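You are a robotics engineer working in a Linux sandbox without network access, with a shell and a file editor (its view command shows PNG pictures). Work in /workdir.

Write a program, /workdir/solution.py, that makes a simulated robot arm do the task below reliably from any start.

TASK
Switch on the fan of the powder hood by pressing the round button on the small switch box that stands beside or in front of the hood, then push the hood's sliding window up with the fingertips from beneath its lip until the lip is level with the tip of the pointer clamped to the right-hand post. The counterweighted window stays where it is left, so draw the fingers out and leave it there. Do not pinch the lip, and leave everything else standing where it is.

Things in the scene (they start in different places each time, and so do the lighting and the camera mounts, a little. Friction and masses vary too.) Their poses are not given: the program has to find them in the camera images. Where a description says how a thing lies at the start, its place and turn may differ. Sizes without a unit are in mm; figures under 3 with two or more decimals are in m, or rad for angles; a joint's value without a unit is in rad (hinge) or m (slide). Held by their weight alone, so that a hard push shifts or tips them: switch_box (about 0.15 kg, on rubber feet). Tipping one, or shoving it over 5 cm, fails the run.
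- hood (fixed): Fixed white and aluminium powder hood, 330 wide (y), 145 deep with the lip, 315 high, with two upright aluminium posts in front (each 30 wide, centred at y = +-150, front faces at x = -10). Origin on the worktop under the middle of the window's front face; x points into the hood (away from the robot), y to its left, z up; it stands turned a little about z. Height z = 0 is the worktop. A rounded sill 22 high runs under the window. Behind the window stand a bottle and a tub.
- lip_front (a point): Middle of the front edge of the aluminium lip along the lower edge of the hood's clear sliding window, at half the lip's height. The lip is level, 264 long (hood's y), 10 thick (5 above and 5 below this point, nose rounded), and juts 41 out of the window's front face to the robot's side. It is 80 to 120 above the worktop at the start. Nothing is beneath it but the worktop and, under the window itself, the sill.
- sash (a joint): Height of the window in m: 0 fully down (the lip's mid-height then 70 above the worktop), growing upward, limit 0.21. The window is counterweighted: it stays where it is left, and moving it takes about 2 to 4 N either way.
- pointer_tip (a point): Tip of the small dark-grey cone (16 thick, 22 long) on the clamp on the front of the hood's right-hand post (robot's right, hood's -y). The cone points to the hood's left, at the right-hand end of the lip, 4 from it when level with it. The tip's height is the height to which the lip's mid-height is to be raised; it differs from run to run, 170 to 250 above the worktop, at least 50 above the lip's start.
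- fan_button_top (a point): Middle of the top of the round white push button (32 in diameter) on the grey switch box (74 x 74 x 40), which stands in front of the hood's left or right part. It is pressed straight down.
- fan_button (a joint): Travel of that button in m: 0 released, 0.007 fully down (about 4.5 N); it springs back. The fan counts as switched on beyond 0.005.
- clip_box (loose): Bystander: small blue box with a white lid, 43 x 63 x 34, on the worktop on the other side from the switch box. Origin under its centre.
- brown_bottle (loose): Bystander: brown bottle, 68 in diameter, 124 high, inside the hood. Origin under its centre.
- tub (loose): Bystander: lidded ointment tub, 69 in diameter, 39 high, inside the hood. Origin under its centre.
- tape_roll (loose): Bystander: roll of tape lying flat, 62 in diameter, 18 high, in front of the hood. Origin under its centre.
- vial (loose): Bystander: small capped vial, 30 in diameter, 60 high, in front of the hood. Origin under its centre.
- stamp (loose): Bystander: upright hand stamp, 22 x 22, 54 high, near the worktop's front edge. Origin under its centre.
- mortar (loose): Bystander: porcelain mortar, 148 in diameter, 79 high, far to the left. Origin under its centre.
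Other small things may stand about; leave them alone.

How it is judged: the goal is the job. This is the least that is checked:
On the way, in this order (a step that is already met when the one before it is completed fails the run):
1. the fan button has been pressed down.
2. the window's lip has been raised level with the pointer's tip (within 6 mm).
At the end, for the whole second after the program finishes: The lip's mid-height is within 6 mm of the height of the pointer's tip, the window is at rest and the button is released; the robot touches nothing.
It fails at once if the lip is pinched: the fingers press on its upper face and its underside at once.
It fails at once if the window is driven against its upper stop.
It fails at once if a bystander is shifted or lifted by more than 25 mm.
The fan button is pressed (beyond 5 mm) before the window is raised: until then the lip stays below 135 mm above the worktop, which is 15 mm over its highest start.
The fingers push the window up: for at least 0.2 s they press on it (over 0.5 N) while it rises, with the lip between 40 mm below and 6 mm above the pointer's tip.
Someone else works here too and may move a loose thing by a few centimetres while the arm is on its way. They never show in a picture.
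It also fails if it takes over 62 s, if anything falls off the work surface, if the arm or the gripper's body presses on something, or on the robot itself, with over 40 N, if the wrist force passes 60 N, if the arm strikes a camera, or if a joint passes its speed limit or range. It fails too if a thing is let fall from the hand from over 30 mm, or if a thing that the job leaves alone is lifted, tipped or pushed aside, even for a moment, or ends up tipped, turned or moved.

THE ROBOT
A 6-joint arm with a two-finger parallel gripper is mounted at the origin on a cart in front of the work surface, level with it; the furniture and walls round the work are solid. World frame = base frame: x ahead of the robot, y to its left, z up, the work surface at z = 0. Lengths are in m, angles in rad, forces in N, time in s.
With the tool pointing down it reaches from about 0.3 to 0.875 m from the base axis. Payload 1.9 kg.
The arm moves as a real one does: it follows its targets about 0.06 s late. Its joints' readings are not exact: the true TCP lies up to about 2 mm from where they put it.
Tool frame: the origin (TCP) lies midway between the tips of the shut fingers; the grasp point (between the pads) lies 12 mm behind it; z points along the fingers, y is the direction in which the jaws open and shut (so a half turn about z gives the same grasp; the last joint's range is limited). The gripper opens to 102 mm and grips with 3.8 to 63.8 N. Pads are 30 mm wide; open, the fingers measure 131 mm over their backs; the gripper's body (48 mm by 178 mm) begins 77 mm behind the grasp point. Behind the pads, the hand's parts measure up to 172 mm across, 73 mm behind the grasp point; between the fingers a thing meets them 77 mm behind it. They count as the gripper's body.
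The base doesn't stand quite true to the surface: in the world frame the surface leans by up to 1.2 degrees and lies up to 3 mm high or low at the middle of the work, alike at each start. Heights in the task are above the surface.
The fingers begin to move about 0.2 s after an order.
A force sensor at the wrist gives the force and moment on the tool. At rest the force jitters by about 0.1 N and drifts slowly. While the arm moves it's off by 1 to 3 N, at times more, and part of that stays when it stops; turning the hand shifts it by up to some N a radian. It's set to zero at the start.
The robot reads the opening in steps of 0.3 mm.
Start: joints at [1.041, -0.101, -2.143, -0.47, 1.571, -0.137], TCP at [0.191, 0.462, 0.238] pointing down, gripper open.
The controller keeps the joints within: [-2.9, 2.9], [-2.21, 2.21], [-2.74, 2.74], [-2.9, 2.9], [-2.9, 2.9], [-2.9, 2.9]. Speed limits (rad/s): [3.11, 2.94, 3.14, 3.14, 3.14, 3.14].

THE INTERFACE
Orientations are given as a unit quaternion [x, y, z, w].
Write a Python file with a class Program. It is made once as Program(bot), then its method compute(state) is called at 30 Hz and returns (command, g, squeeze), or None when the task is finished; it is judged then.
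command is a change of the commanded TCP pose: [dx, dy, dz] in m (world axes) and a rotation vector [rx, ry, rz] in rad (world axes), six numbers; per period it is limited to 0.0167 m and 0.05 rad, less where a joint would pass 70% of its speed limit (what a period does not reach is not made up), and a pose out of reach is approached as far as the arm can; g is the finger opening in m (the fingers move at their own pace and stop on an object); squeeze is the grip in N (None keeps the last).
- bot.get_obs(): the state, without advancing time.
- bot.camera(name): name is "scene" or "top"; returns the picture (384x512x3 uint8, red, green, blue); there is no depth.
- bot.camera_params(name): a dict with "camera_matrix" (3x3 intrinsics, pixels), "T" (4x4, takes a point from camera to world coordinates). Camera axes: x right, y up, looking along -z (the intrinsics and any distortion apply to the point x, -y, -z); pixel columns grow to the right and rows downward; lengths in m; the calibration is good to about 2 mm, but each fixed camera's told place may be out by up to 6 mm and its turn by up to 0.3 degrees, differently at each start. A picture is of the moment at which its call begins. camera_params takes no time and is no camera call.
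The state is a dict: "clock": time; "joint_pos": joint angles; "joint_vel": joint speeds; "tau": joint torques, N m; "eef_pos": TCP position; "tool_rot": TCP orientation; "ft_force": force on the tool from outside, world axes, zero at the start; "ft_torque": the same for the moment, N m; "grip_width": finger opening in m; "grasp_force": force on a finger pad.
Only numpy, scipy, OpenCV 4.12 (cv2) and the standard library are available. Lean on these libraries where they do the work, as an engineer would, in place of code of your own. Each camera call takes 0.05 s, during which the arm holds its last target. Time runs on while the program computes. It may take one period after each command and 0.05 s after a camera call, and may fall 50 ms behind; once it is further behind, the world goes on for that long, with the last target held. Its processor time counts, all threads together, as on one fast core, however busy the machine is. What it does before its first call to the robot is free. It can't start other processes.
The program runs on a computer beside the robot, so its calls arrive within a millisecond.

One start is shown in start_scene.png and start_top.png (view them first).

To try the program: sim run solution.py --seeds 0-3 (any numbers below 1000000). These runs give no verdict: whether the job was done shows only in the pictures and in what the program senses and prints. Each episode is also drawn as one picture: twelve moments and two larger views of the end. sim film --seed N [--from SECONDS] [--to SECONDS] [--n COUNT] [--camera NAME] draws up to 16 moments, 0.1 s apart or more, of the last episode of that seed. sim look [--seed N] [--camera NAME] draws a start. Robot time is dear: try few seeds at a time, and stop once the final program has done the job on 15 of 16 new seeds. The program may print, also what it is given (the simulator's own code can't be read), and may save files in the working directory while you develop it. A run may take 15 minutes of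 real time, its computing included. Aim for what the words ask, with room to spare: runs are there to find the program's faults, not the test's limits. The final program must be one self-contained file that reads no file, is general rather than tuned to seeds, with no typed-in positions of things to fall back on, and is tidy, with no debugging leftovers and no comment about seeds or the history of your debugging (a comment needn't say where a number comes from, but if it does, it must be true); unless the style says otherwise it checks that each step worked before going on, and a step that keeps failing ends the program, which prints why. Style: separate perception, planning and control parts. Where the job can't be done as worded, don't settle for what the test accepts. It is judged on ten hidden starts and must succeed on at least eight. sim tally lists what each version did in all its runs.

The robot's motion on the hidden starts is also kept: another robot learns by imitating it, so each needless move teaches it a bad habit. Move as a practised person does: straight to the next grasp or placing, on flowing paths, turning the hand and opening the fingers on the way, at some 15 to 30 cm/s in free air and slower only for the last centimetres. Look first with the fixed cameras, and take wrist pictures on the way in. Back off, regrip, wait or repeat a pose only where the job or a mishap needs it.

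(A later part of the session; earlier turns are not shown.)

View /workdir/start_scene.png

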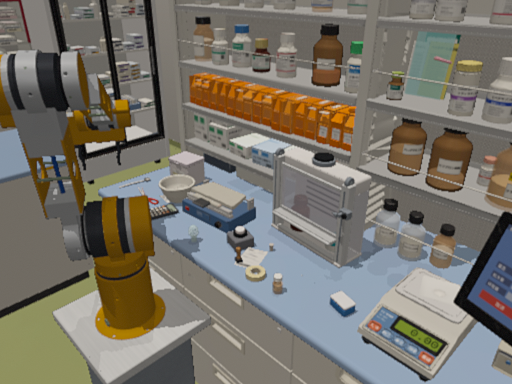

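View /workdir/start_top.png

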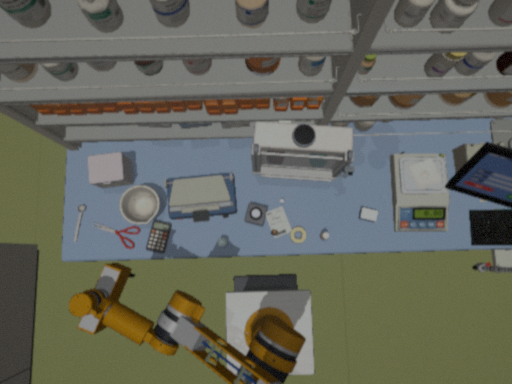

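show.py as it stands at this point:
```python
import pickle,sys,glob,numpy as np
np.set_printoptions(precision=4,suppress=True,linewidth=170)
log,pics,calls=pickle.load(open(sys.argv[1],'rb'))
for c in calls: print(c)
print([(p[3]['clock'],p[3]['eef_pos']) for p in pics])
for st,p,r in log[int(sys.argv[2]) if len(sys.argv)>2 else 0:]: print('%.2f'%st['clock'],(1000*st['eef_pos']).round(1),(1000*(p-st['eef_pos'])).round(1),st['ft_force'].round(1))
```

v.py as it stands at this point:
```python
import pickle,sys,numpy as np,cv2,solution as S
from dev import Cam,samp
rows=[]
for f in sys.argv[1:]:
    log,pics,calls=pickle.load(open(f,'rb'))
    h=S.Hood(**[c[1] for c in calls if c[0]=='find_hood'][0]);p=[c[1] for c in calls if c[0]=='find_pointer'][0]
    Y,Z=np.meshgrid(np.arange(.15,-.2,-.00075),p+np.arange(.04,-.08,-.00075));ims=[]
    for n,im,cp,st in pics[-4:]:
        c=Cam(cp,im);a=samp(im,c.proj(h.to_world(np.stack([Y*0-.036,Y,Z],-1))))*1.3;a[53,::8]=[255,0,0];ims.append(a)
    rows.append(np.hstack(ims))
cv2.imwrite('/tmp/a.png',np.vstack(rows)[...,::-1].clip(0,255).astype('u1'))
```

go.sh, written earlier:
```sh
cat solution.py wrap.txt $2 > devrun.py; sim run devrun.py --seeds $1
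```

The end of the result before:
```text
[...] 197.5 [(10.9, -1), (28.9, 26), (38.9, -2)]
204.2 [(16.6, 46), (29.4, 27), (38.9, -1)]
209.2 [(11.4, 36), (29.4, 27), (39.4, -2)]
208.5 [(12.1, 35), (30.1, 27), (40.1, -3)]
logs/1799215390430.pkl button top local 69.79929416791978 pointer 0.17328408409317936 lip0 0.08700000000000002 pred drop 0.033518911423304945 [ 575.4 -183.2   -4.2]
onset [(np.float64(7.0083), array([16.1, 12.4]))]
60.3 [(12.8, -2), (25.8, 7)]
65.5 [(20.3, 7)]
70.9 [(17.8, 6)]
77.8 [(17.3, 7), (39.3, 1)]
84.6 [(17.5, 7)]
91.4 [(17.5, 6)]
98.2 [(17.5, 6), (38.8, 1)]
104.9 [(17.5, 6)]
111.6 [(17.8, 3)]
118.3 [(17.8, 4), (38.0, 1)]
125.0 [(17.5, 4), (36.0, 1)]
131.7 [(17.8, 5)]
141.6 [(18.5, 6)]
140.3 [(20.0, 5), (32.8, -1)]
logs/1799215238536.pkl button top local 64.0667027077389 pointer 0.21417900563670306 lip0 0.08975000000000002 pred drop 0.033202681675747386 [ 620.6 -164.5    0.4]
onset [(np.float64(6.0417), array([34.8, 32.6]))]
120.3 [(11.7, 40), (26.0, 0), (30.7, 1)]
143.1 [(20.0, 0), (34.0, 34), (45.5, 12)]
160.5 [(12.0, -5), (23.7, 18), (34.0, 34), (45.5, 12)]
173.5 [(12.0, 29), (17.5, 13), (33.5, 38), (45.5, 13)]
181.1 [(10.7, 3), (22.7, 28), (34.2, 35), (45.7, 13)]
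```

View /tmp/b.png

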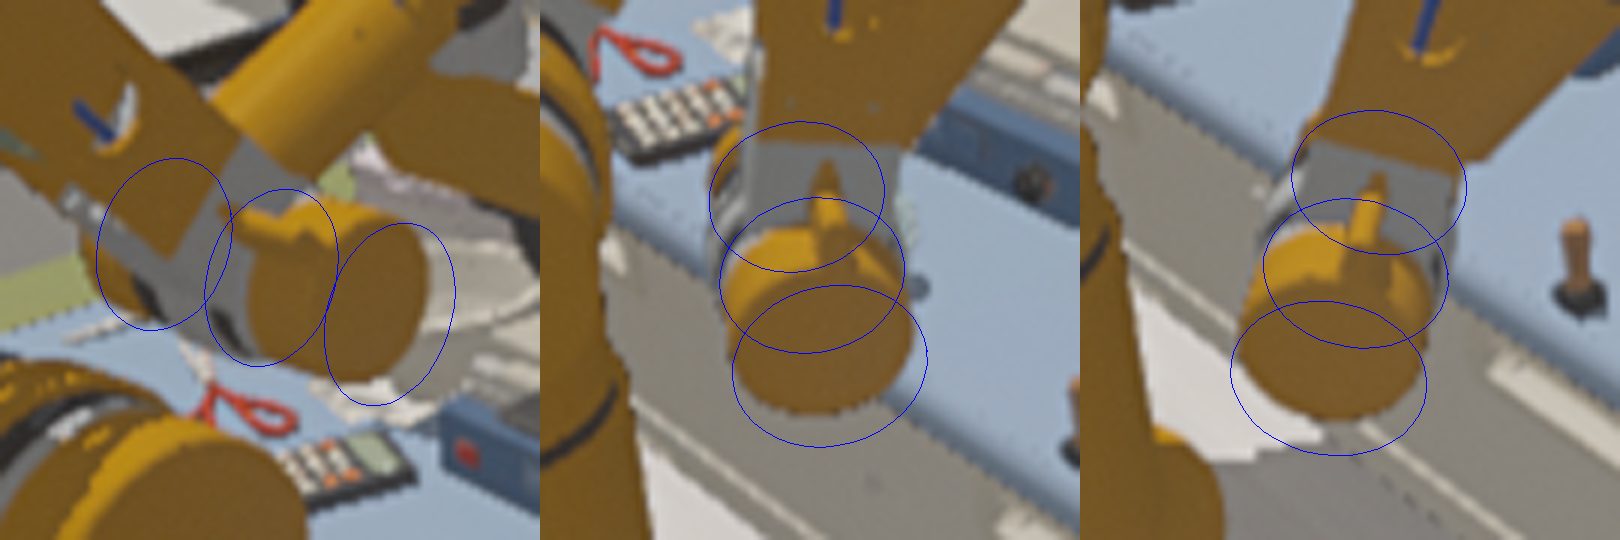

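```bash
cd /workdir; sh go.sh 8,11,20,21
```

```text
seed 8: ran (11.9 s, 0.17 s of it while the program computed)
  peaks (forces smoothed over 0.04 s; joint_speed as a share of its limit): {'wrist_N': 12.25, 'joint_speed': 0.48}
  printed:
    Fan on; lip seen -1.8 mm from the pointer.
    logs/1799215739286.pkl
    lip0 108.5 ptr 204.2 pitch 49 zerr -3.2 drop exp 34.7 felt [35.2] seen [34.9, 33.4, 32.9]
    button [ 0.458 -0.374  0.076] z err 7.6 relook [(array([-2., -2.]), 0.9)] Fmax after [8.3 4.3 6.6]
seed 11: ran (10.44 s, 0.14 s of it while the program computed)
  peaks (forces smoothed over 0.04 s; joint_speed as a share of its limit): {'wrist_N': 21.99, 'joint_speed': 0.43}
  printed:
    Fan on; lip seen -0.5 mm from the pointer.
    logs/1799215739847.pkl
    lip0 86.0 ptr 173.3 pitch 54 zerr 6.9 drop exp 26.9 felt [20.5] seen [19.5, 18.7, 18.8]
    button [ 0.485 -0.047  0.062] z err -1.6 relook [(array([ 0., -0.]), 0.88)] Fmax after [9.6 3.2 5.4]
seed 20: ran (11.75 s, 0.15 s of it while the program computed)
  peaks (forces smoothed over 0.04 s; joint_speed as a share of its limit): {'wrist_N': 15.63, 'joint_speed': 0.48}
  printed:
    Fan on; lip seen -0.8 mm from the pointer.
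    logs/1799215737293.pkl
    lip0 86.5 ptr 174.4 pitch 54 zerr -1.2 drop exp 35.0 felt [37.4] seen [36.9, 35.9, 35.9]
    button [ 0.452 -0.373  0.074] z err 6.2 relook [(array([0., 0.]), 0.89)] Fmax after [7.  5.3 4.6]
seed 21: ran (12.1 s, 0.13 s of it while the program computed)
  peaks (forces smoothed over 0.04 s; joint_speed as a share of its limit): {'wrist_N': 16.51, 'joint_speed': 0.45}
  printed:
    Fan on; lip seen -0.8 mm from the pointer.
    logs/1799215738591.pkl
    lip0 85.8 ptr 198.5 pitch 54 zerr -5.7 drop exp 39.5 felt [42.7] seen [44.7, 42.7, 43.3]
    button [ 0.519 -0.399  0.074] z err 5.4 relook [(array([-2.,  0.]), 0.83)] Fmax after [9.5 3.8 5.7]
seed 8 drawn, picture: /workdir/pics/film_25_8.png
seed 11 drawn, picture: /workdir/pics/film_25_11.png
seed 20 drawn, picture: /workdir/pics/film_25_20.png
seed 21 drawn, picture: /workdir/pics/film_25_21.png
4 run
```

```bash
cd /workdir; python3 show.py logs/1799215738591.pkl 118 | tail -n +16; python3 v.py logs/17992157*
```

View /tmp/a.png

View /workdir/pics/film_25_21.png

```text
('find_load_step', np.float64(0.04307069538209006))
('track_lip', np.float64(0.10516844230332324))
('track_lip', np.float64(0.18857389777388434))
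('track_lip', np.float64(0.19776830977883564))
[(0.0, array([0.1911, 0.4615, 0.2377])), (0.05, array([0.1911, 0.4615, 0.2377])), (4.2667, array([ 0.517 , -0.3977,  0.1202])), (8.55, array([ 0.5893, -0.117 ,  0.0684])), (9.5333, array([ 0.5887, -0.116 ,  0.1538])), (10.75, array([ 0.5445, -0.1128,  0.1623]))]
4.17 [ 516.2 -393.3  136.5] [  2.6  -3.4 -15.7] [ 0.7 -1.6  1. ]
4.20 [ 516.5 -395.3  131.1] [  2.4  -2.2 -15.5] [ 0.5 -1.9  0.1]
4.23 [ 516.7 -396.7  125.6] [  2.3  -1.3 -14.8] [ 1.3 -0.7  0.4]
4.27 [ 517.  -397.7  120.2] [  2.1  -0.5 -13.9] [ 1.9 -1.5 -0.3]
4.35 [ 516.6 -398.   108.7] [ 2.5 -0.5 -6.4] [-1.1  1.  -1.2]
4.38 [ 516.8 -398.1  106.8] [ 2.3 -0.5 -7.9] [-0.5 -0.1 -0.6]
4.42 [ 517.6 -398.9  105.6] [ 1.5  0.3 -9.7] [ 0.4 -0.1  1. ]
4.45 [ 518.5 -399.7  103.9] [  0.6   1.1 -10.5] [ 0.1 -1.1  2.1]
4.48 [ 518.9 -400.   101.3] [  0.3   1.4 -10. ] [ 1.  -1.8  0.4]
4.52 [ 518.9 -399.9   98.2] [ 0.3  1.3 -8.5] [ 1.1 -1.2  0.9]
4.55 [ 518.7 -399.5   95. ] [ 0.4  0.9 -6.7] [ 0.3 -0.8 -0.1]
4.58 [ 518.5 -399.1   92.1] [ 0.6  0.5 -5.1] [-0.4  0.1  0.3]
4.62 [ 518.4 -398.7   89.8] [ 0.7  0.1 -3.9] [-0.5  0.6 -0.1]
4.65 [ 518.5 -398.5   88.2] [ 0.7 -0.1 -3.2] [-0.9  0.7 -0.9]
4.68 [ 518.6 -398.4   87. ] [ 0.5 -0.2 -3.1] [-0.3  0.3 -0.8]
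4.72 [ 518.8 -398.4   86.2] [ 0.3 -0.2 -3.2] [-0.7  0.3 -0.2]
4.75 [ 519.1 -398.5   85.5] [ 0.  -0.1 -3.6] [ 0.2 -0.2  0. ]
4.78 [ 519.3 -398.6   84.9] [-0.2 -0.1 -4. ] [ 0.3 -0.5  0.4]
4.82 [ 519.5 -398.6   84.2] [-0.3  0.  -4.3] [ 0.4 -0.4  0.4]
4.85 [ 519.6 -398.6   83.4] [-0.5 -0.  -4.4] [ 0.5 -0.4  0.2]
4.88 [ 519.6 -398.6   82.4] [-0.5 -0.  -4.5] [0.1 0.6 0.4]
4.92 [ 519.6 -398.5   81.3] [-0.5 -0.1 -4.4] [-0.4  0.7  0.7]
4.95 [ 519.6 -398.5   80.2] [-0.4 -0.2 -4.2] [0.1 0.2 0.3]
4.98 [ 519.5 -398.4   79. ] [-0.4 -0.2 -4. ] [0.1 0.  0.4]
5.02 [ 519.5 -398.3   77.8] [-0.4 -0.3 -3.9] [-0.2  0.2  0.5]
5.05 [ 519.4 -398.3   76.7] [-0.3 -0.3 -3.7] [0.1 0.3 0.4]
5.08 [ 519.4 -398.3   75.5] [-0.3 -0.3 -3.6] [0.4 0.3 0.5]
5.12 [ 519.4 -398.2   74.5] [-0.3 -0.4 -3.5] [0.2 0.5 0.3]
5.15 [ 519.4 -398.2   73.4] [-0.3 -0.4 -3.5] [0.6 0.6 0.3]
5.18 [ 519.4 -398.2   72.4] [-0.3 -0.4 -3.5] [ 0.2  0.2 -0.4]
5.22 [ 519.4 -398.2   71.4] [-0.2 -0.4 -3.4] [-0.1 -0.6 -0.5]
5.25 [ 519.4 -398.2   70.4] [-0.3 -0.4 -3.4] [-0.4 -0.  -0.5]
5.28 [ 519.4 -398.2   69.4] [-0.3 -0.4 -3.4] [ 0.1 -0.3 -0.3]
5.32 [ 519.4 -398.2   68.4] [-0.3 -0.4 -3.5] [-0.3  0.2  0.8]
5.35 [ 519.4 -398.3   67.4] [-0.3 -0.3 -2.9] [-0.6  0.3  2.3]
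5.38 [ 519.4 -398.3   66.5] [-0.3 -0.3 -2.3] [-1.5  0.8  3. ]
5.42 [ 519.4 -398.3   65.6] [-0.3 -0.4 -1.9] [-0.4  0.2  3.4]
5.45 [ 519.4 -398.3   65. ] [-0.3 -0.3 -1.7] [-0.9  0.5  3.4]
5.48 [ 519.4 -398.3   64.6] [-0.3 -0.3 -1.7] [-1.   0.9  3.3]
5.52 [ 519.4 -398.3   64.3] [-0.3 -0.3 -1.8] [-2.   1.   3.3]
5.55 [ 519.4 -398.3   64.1] [-0.3 -0.3 -1.9] [-2.2  0.9  3.4]
5.58 [ 519.5 -398.3   63.8] [-0.4 -0.3 -2.1] [-2.1  1.2  3.6]
5.62 [ 519.4 -398.3   63.5] [-0.3 -0.3 -2.2] [-2.3  1.2  3.6]
5.65 [ 519.5 -398.3   63.1] [-0.4 -0.3 -2.2] [-2.2  1.5  4. ]
5.68 [ 519.5 -398.4   62.8] [-0.4 -0.3 -2.2] [-2.3  1.4  4.1]
5.72 [ 519.5 -398.3   62.4] [-0.4 -0.3 -2.2] [-2.2  1.2  4. ]
5.75 [ 519.5 -398.4   62. ] [-0.4 -0.3 -2.2] [-2.1  1.1  4.1]
5.78 [ 519.5 -398.4   61.6] [-0.4 -0.2 -1.7] [-3.9  2.8  9.5]
5.82 [ 519.7 -398.5   61.5] [-0.6 -0.1 -1.3] [-6.2  5.4 15.6]
5.85 [ 519.8 -398.6   61.5] [-0.7  0.  -0.9] [-6.4  5.5 15.5]
5.88 [ 519.8 -398.6   61.5] [-0.7  0.1 -0.2] [-6.1  5.4 14.5]
5.92 [ 519.8 -398.6   61.6] [-0.7  0.1  0.8] [-5.4  4.1 10.4]
5.95 [ 519.7 -398.6   61.7] [-0.6  0.2  2.1] [-1.7  0.7  4.3]
5.98 [ 519.7 -398.5   62.1] [-0.6  0.4  3.5] [ 0.4 -1.5  3.7]
6.02 [ 519.6 -398.5   63. ] [-0.5  0.8  5.1] [ 1.4 -2.7  3.4]
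6.05 [ 519.5 -398.3   64.2] [-0.4  1.3  6.7] [ 0.3 -2.9  2.3]
6.08 [ 519.4 -398.    65.9] [-0.2  2.1  8.1] [ 0.2 -1.7  2.3]
6.12 [ 519.3 -397.4   68.2] [-0.1  3.1  9.4] [-0.4 -1.1  1.3]
6.15 [ 519.2 -396.2   70.9] [ 0.1  4.1 10.5] [-0.7  0.2 -0. ]
6.18 [ 519.  -394.7   74.1] [ 0.3  5.4 11.1] [-1.5  1.3 -1.3]
6.22 [ 519.  -392.9   77.8] [ 0.4  7.1 11.1] [-0.8  0.2  0. ]
6.25 [ 519.  -390.6   81.7] [ 0.5  9.  10.8] [-1.5 -1.   0. ]
6.28 [ 519.  -387.6   85.8] [ 0.7 10.8 10.2] [-1.  -0.7  0.3]
6.32 [ 519.1 -384.1   90. ] [ 0.6 12.9  9.4] [-1.1 -1.4 -0.4]
6.35 [ 519.3 -380.    94. ] [ 0.6 14.9  8.3] [-0.4 -0.5  0.1]
6.38 [ 519.5 -375.1   97.8] [ 0.6 16.9  7.3] [-0.8  0.5 -0.7]
6.42 [ 519.8 -369.5  101.4] [ 0.6 18.7  6.3] [-0.4  0.5 -0.4]
6.45 [ 519.9 -363.3  104.6] [ 0.6 20.4  5.4] [-0.4 -0.7  0.6]
6.48 [ 520.2 -356.3  107.4] [ 0.7 21.7  4.4] [ 1.  -1.2  0.9]
6.52 [ 520.4 -348.7  110. ] [ 0.7 22.8  3.4] [ 1.  -2.1  0.9]
6.55 [ 520.7 -340.7  112.3] [ 0.7 23.6  2.5] [ 2.9 -1.6  0.8]
6.58 [ 521.  -332.2  114.4] [ 0.8 24.1  1.5] [ 2.3  2.6 -0.2]
6.62 [ 521.4 -323.4  116.1] [ 0.8 24.4  0.6] [ 1.4  0.5 -0.5]
6.65 [ 521.7 -314.4  117.5] [ 0.8 24.5 -0.3] [ 0.3 -0.7 -1. ]
6.68 [ 522.2 -305.3  118.6] [ 0.8 24.5 -1.1] [-0.3 -0.8  1.1]
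6.72 [ 522.6 -296.1  119.4] [ 0.8 24.4 -1.8] [-0.4 -0.7  0.5]
6.75 [ 523. -287.  120.] [ 0.8 24.4 -2.4] [-0.6 -0.7 -0.1]
6.78 [ 523.4 -277.8  120.4] [ 0.9 24.3 -3. ] [-0.8 -1.   0.4]
6.82 [ 523.9 -268.6  120.5] [ 0.9 24.3 -3.5] [-0.3  0.1 -0.7]
6.85 [ 524.3 -259.5  120.4] [ 1.  24.3 -4. ] [-0.5  1.1  1. ]
6.88 [ 524.8 -250.4  120.3] [ 1.1 24.2 -4.6] [ 2.4  2.1 -0.6]
6.92 [ 525.4 -241.3  120.1] [ 1.2 24.2 -5.4] [ 0.1  1.3 -1.9]
6.95 [ 526.1 -232.3  119.8] [ 1.2 24.2 -6.2] [-0.4  1.6 -1.3]
6.98 [ 526.8 -223.3  119.2] [ 1.3 24.1 -6.9] [ 0.4  1.6 -2. ]
7.02 [ 527.5 -214.3  118.5] [ 1.4 23.9 -7.6] [ 2.1  2.7 -0.5]
7.05 [ 528.2 -205.3  117.4] [ 1.6 23.5 -8.2] [ 1.7  0.2 -2. ]
7.08 [ 529.  -196.5  116.1] [ 1.9 22.9 -8.8] [-1.7 -1.2 -2.8]
7.12 [ 529.9 -187.7  114.6] [ 2.1 22.  -9.3] [-0.3  1.5 -1.5]
7.15 [ 530.9 -179.2  112.8] [ 2.3 20.8 -9.8] [ 1.5  0.8 -1.7]
7.18 [ 531.9 -170.9  110.9] [  2.6  19.3 -10.3] [0.9 1.1 0.5]
7.22 [ 533.1 -163.   108.6] [  2.9  17.7 -10.6] [-0.5  3.3  0.3]
7.25 [ 534.3 -155.6  106.1] [  3.1  15.8 -10.9] [ 1.1  0.6 -0.3]
7.28 [ 535.7 -148.8  103.4] [  3.4  13.9 -11.1] [ 1.1 -1.1 -2.4]
7.32 [ 537.  -142.6  100.5] [  3.7  12.  -11.1] [ 2.2 -0.  -1.4]
7.35 [ 538.5 -136.9   97.3] [  4.   10.2 -11.1] [ 1.1 -1.3  0.5]
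7.38 [ 539.7 -131.9   93.8] [  4.7   8.3 -10.9] [ 1.4 -1.4  1.3]
7.42 [ 541.1 -127.5   90.2] [  5.4   6.6 -10.9] [ 0.7 -0.4  0.7]
7.45 [ 542.7 -123.7   86.5] [  6.    5.  -10.9] [ 0.3 -0.2 -0.2]
7.48 [ 544.6 -120.6   82.8] [  6.7   3.5 -11.1] [-0.3  0.3 -0.2]
7.52 [ 546.7 -118.1   79. ] [  7.3   2.  -11.4] [0.5 0.  0.9]
7.55 [ 549.  -116.1   75.1] [  7.9   0.6 -11.5] [0.9 0.6 0.6]
7.58 [ 551.5 -114.7   71. ] [  8.4  -0.8 -11.3] [0.9 0.2 0.5]
7.62 [ 554.2 -113.7   66.7] [  8.9  -2.  -10.6] [-1.4  0.7  1.5]
7.65 [ 557.  -113.3   62.3] [ 9.3 -2.6 -9.4] [0.6 0.6 1.1]
7.68 [ 559.9 -113.4   57.9] [ 9.5 -2.9 -7.7] [0.4 0.6 1. ]
7.72 [ 562.9 -113.7   53.9] [ 9.6 -2.8 -5.8] [ 0.3 -0.3 -0.5]
7.75 [ 566.  -114.2   50.2] [ 9.4 -2.5 -3.7] [ 0.3 -0.5  0.7]
7.78 [ 568.9 -114.6   47.2] [ 8.9 -2.3 -1.9] [0.6 0.  0.5]
7.82 [ 571.9 -115.1   45. ] [ 8.1 -2.  -0.5] [-0.7  0.2 -1. ]
7.85 [ 574.6 -115.4   43.4] [ 7.3 -1.8  0.6] [0.8 0.2 1. ]
7.88 [ 577.1 -115.7   42.5] [ 6.4 -1.7  1.1] [ 0.7  0.3 -0.1]
7.92 [ 579.4 -115.9   42.2] [ 5.7 -1.5  1.3] [1.3 0.4 0.2]
7.95 [ 581.6 -116.2   42.5] [ 5.1 -1.4  1. ] [ 0.3  0.3 -0.9]
7.98 [ 583.6 -116.4   43.4] [ 4.5 -1.3  0.5] [0.4 0.8 0.6]
8.02 [ 585.4 -116.5   44.1] [ 3.6 -1.2  1. ] [ 0.3 -0.6  0.2]
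8.05 [ 587.1 -116.7   44.6] [ 2.  -1.   2.2] [ 0.3 -0.7 -0.2]
8.08 [ 588.4 -116.9   45.3] [ 0.6 -0.8  3.1] [ 1.4 -0.5 -1.2]
8.12 [ 589.2 -116.9   46.5] [-0.2 -0.8  3.5] [ 0.1  0.3 -1.6]
8.15 [ 589.7 -116.9   48.4] [-0.7 -0.7  3.3] [ 0.9  1.  -1.8]
8.18 [ 589.7 -116.9   50. ] [-0.7 -0.7  3.4] [-0.6  0.7 -1.8]
8.22 [ 589.6 -116.9   51.9] [-0.6 -0.7  3.2] [ 1.1  0.3 -3.4]
8.25 [ 589.5 -116.9   53.9] [-0.5 -0.6  2.9] [ 0.3  0.6 -3. ]
8.28 [ 589.6 -116.9   55.8] [-0.5 -0.6  2.6] [ 0.7  0.6 -3.4]
8.32 [ 589.6 -116.9   57.6] [-0.6 -0.6  2.4] [ 0.6  1.3 -3. ]
8.35 [ 589.6 -116.9   59.3] [-0.6 -0.6  2.5] [-0.2  0.8 -2.8]
8.38 [ 589.5 -116.9   60.8] [-0.5 -0.6  2.6] [ 0.7  0.8 -3.3]
8.42 [ 589.5 -116.9   62.3] [-0.5 -0.6  2.8] [ 0.2  0.4 -2.9]
8.45 [ 589.4 -116.9   63.8] [-0.4 -0.5  3. ] [-0.5  0.5 -3.1]
8.48 [ 589.4 -116.9   65.3] [-0.4 -0.5  3.1] [-1.   0.3 -2.5]
8.52 [ 589.4 -117.    66.8] [-0.3 -0.5  3.3] [-0.9  0.3 -2.3]
8.55 [ 589.3 -117.    68.4] [-0.3 -0.4  3.7] [ 0.1  1.4 -2.5]
8.63 [ 589.5 -117.    72.2] [-0.5 -0.4  2.3] [-5.2  3.  -2.4]
8.67 [ 589.4 -117.    72.7] [-0.3 -0.4  4.3] [-1.3  1.6 -3.2]
8.70 [ 589.1 -117.    73.2] [-0.  -0.3  6.9] [ 0.4 -0.1 -4.3]
8.73 [ 588.7 -116.9   74.3] [ 0.3 -0.3  9.1] [-0.4 -0.3 -5.3]
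8.77 [ 588.5 -116.9   76.4] [ 0.5 -0.3 10.7] [-0.5 -0.2 -5.7]
8.80 [ 588.4 -116.8   79.3] [ 0.6 -0.3 11.8] [-0.8 -0.3 -5.1]
8.83 [ 588.5 -116.8   82.9] [ 0.6 -0.3 12.5] [-1.1  0.1 -4.6]
8.87 [ 588.5 -116.8   86.9] [ 0.5 -0.3 13.2] [-2.   1.3 -4.7]
8.90 [ 588.5 -116.7   91.1] [ 0.5 -0.3 13.4] [-2.3  1.  -3.2]
8.93 [ 588.5 -116.7   95.6] [ 0.5 -0.3 13.2] [-1.9  0.5 -3.4]
8.97 [ 588.6 -116.6  100.4] [ 0.5 -0.3 12.5] [-3.   0.7 -3.9]
9.00 [ 588.6 -116.6  105.3] [ 0.4 -0.3 11.5] [-4.4  1.3 -3. ]
9.03 [ 588.7 -116.5  110.1] [ 0.4 -0.3 10.5] [-6.3  1.3 -3.2]
9.07 [ 588.7 -116.5  114.6] [ 0.3 -0.3  9.6] [-6.6  0.7 -2.8]
9.10 [ 588.7 -116.4  118.8] [ 0.3 -0.3  8.8] [-6.8  0.9 -3.2]
9.13 [ 588.8 -116.4  122.7] [ 0.3 -0.3  8.1] [-7.1  2.6 -3.2]
9.17 [ 588.8 -116.3  126.2] [ 0.3 -0.3  7.6] [-6.2  3.6 -3. ]
9.20 [ 588.7 -116.3  129.6] [ 0.3 -0.3  7.1] [-5.6  3.6 -2.9]
9.23 [ 588.7 -116.3  132.7] [ 0.3 -0.3  6.7] [-6.6  3.8 -3.6]
9.27 [ 588.7 -116.2  135.7] [ 0.3 -0.3  6.3] [-7.   2.5 -2.2]
9.30 [ 588.7 -116.2  138.5] [ 0.3 -0.4  5.9] [-6.3  1.9 -2.3]
9.33 [ 588.7 -116.1  141.1] [ 0.3 -0.4  5.4] [-6.5  2.2 -2.2]
9.37 [ 588.7 -116.1  143.6] [ 0.3 -0.4  5. ] [-7.   2.8 -3.4]
9.40 [ 588.7 -116.1  146. ] [ 0.3 -0.4  4.5] [-6.3  2.4 -3.4]
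9.43 [ 588.7 -116.   148.2] [ 0.3 -0.4  4.1] [-6.1  2.2 -3.1]
9.47 [ 588.7 -116.   150.2] [ 0.3 -0.4  3.6] [-5.8  2.2 -2.5]
9.50 [ 588.7 -116.   152.1] [ 0.3 -0.4  3.2] [-5.5  2.4 -2.4]
9.53 [ 588.7 -116.   153.8] [ 0.3 -0.4  2.8] [-5.4  2.1 -3. ]
9.62 [ 588.8 -116.   157.2] [ 0.1 -0.4  0. ] [-9.5  3.  -1.7]
9.65 [ 588.8 -116.   157.6] [ 0.2 -0.4  0.6] [-6.8  2.2 -2.7]
9.68 [ 588.7 -115.9  157.7] [ 0.3 -0.4  1.2] [-4.1  1.5 -2.9]
9.72 [ 588.7 -115.9  158.2] [ 0.3 -0.4  1.5] [-4.   1.6 -3. ]
9.75 [ 588.6 -115.9  158.7] [ 0.3 -0.4  1.5] [-4.7  1.9 -3.2]
9.78 [ 588.6 -115.9  159.5] [ 0.3 -0.4  1.3] [-5.  2. -3.]
9.82 [ 588.7 -115.9  160.3] [ 0.3 -0.4  0.8] [-4.8  2.4 -3.5]
9.85 [ 588.7 -115.9  161. ] [ 0.3 -0.4  0.4] [-5.2  2.4 -3.3]
9.88 [ 588.7 -115.9  161.6] [ 0.3 -0.4 -0.1] [-5.6  2.9 -3.5]
9.92 [ 588.7 -115.9  162.1] [ 0.2 -0.4 -0.6] [-5.6  2.  -3. ]
9.95 [ 588.7 -115.8  162.4] [-0.1 -0.4 -0.9] [-5.8  1.8 -2.9]
9.98 [ 588.7 -115.9  162.5] [-0.4 -0.4 -1. ] [-4.9  1.7 -3. ]
10.02 [ 588.6 -115.9  162.5] [-1.  -0.4 -1. ] [-2.7  1.  -2.3]
10.05 [ 588.5 -115.8  162.5] [-1.9 -0.4 -1. ] [ 0.3  0.1 -0.7]
10.08 [ 588.4 -115.7  162.6] [-3.  -0.3 -1.1] [ 1.   0.  -0.1]
10.12 [ 587.9 -115.6  162.8] [-4.4 -0.3 -1.3] [ 0.9 -0.3  0.7]
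10.15 [ 587.  -115.4  162.9] [-5.7 -0.4 -1.4] [ 0.7 -1.2  0.6]
10.18 [ 585.6 -115.1  162.8] [-7.  -0.5 -1.3] [ 0.8 -1.2  0.4]
10.22 [ 583.6 -114.8  162.7] [-8.1 -0.5 -1.2] [ 0.7 -1.7  0.4]
10.25 [ 581.2 -114.6  162.6] [-9.1 -0.5 -1.1] [ 0.  -1.4  1.2]
10.28 [ 578.2 -114.4  162.5] [-9.8 -0.4 -1. ] [ 0.2  0.3 -0.1]
10.32 [ 574.9 -114.2  162.4] [-10.2  -0.3  -0.9] [ 0.5 -0.5  0.4]
10.35 [ 571.3 -114.1  162.4] [-10.3  -0.2  -0.9] [0.7 0.1 1.5]
10.38 [ 567.5 -113.9  162.4] [-9.9 -0.2 -0.9] [0.8 0.2 0.6]
10.42 [ 563.7 -113.7  162.4] [-9.2 -0.1 -0.9] [0.5 0.6 0.9]
10.45 [ 560.  -113.5  162.4] [-8.2 -0.1 -0.9] [0.1 0.2 0.4]
10.48 [ 556.5 -113.4  162.4] [-7.  -0.1 -0.9] [-0.6 -0.8  0.1]
10.52 [ 553.5 -113.3  162.5] [-5.7 -0.1 -1. ] [-0.7 -1.4 -0.5]
10.55 [ 550.9 -113.1  162.5] [-4.5 -0.1 -1. ] [ 0.6 -0.8  0.2]
10.58 [ 548.8 -113.1  162.5] [-3.3 -0.1 -1. ] [ 0.3  0.7 -0.1]
10.62 [ 547.1 -113.   162.5] [-2.3 -0.1 -1. ] [0.4 0.4 0.3]
10.65 [ 546.  -113.   162.5] [-1.6 -0.1 -1. ] [0.2 0.1 0.7]
10.68 [ 545.2 -112.9  162.4] [-1.  -0.1 -0.9] [ 0.2 -0.5  1. ]
10.72 [ 544.7 -112.9  162.4] [-0.6 -0.2 -0.9] [ 0.3 -0.3  0.5]
10.75 [ 544.5 -112.8  162.3] [-0.4 -0.2 -0.8] [ 0.2 -0.1  0.4]
```

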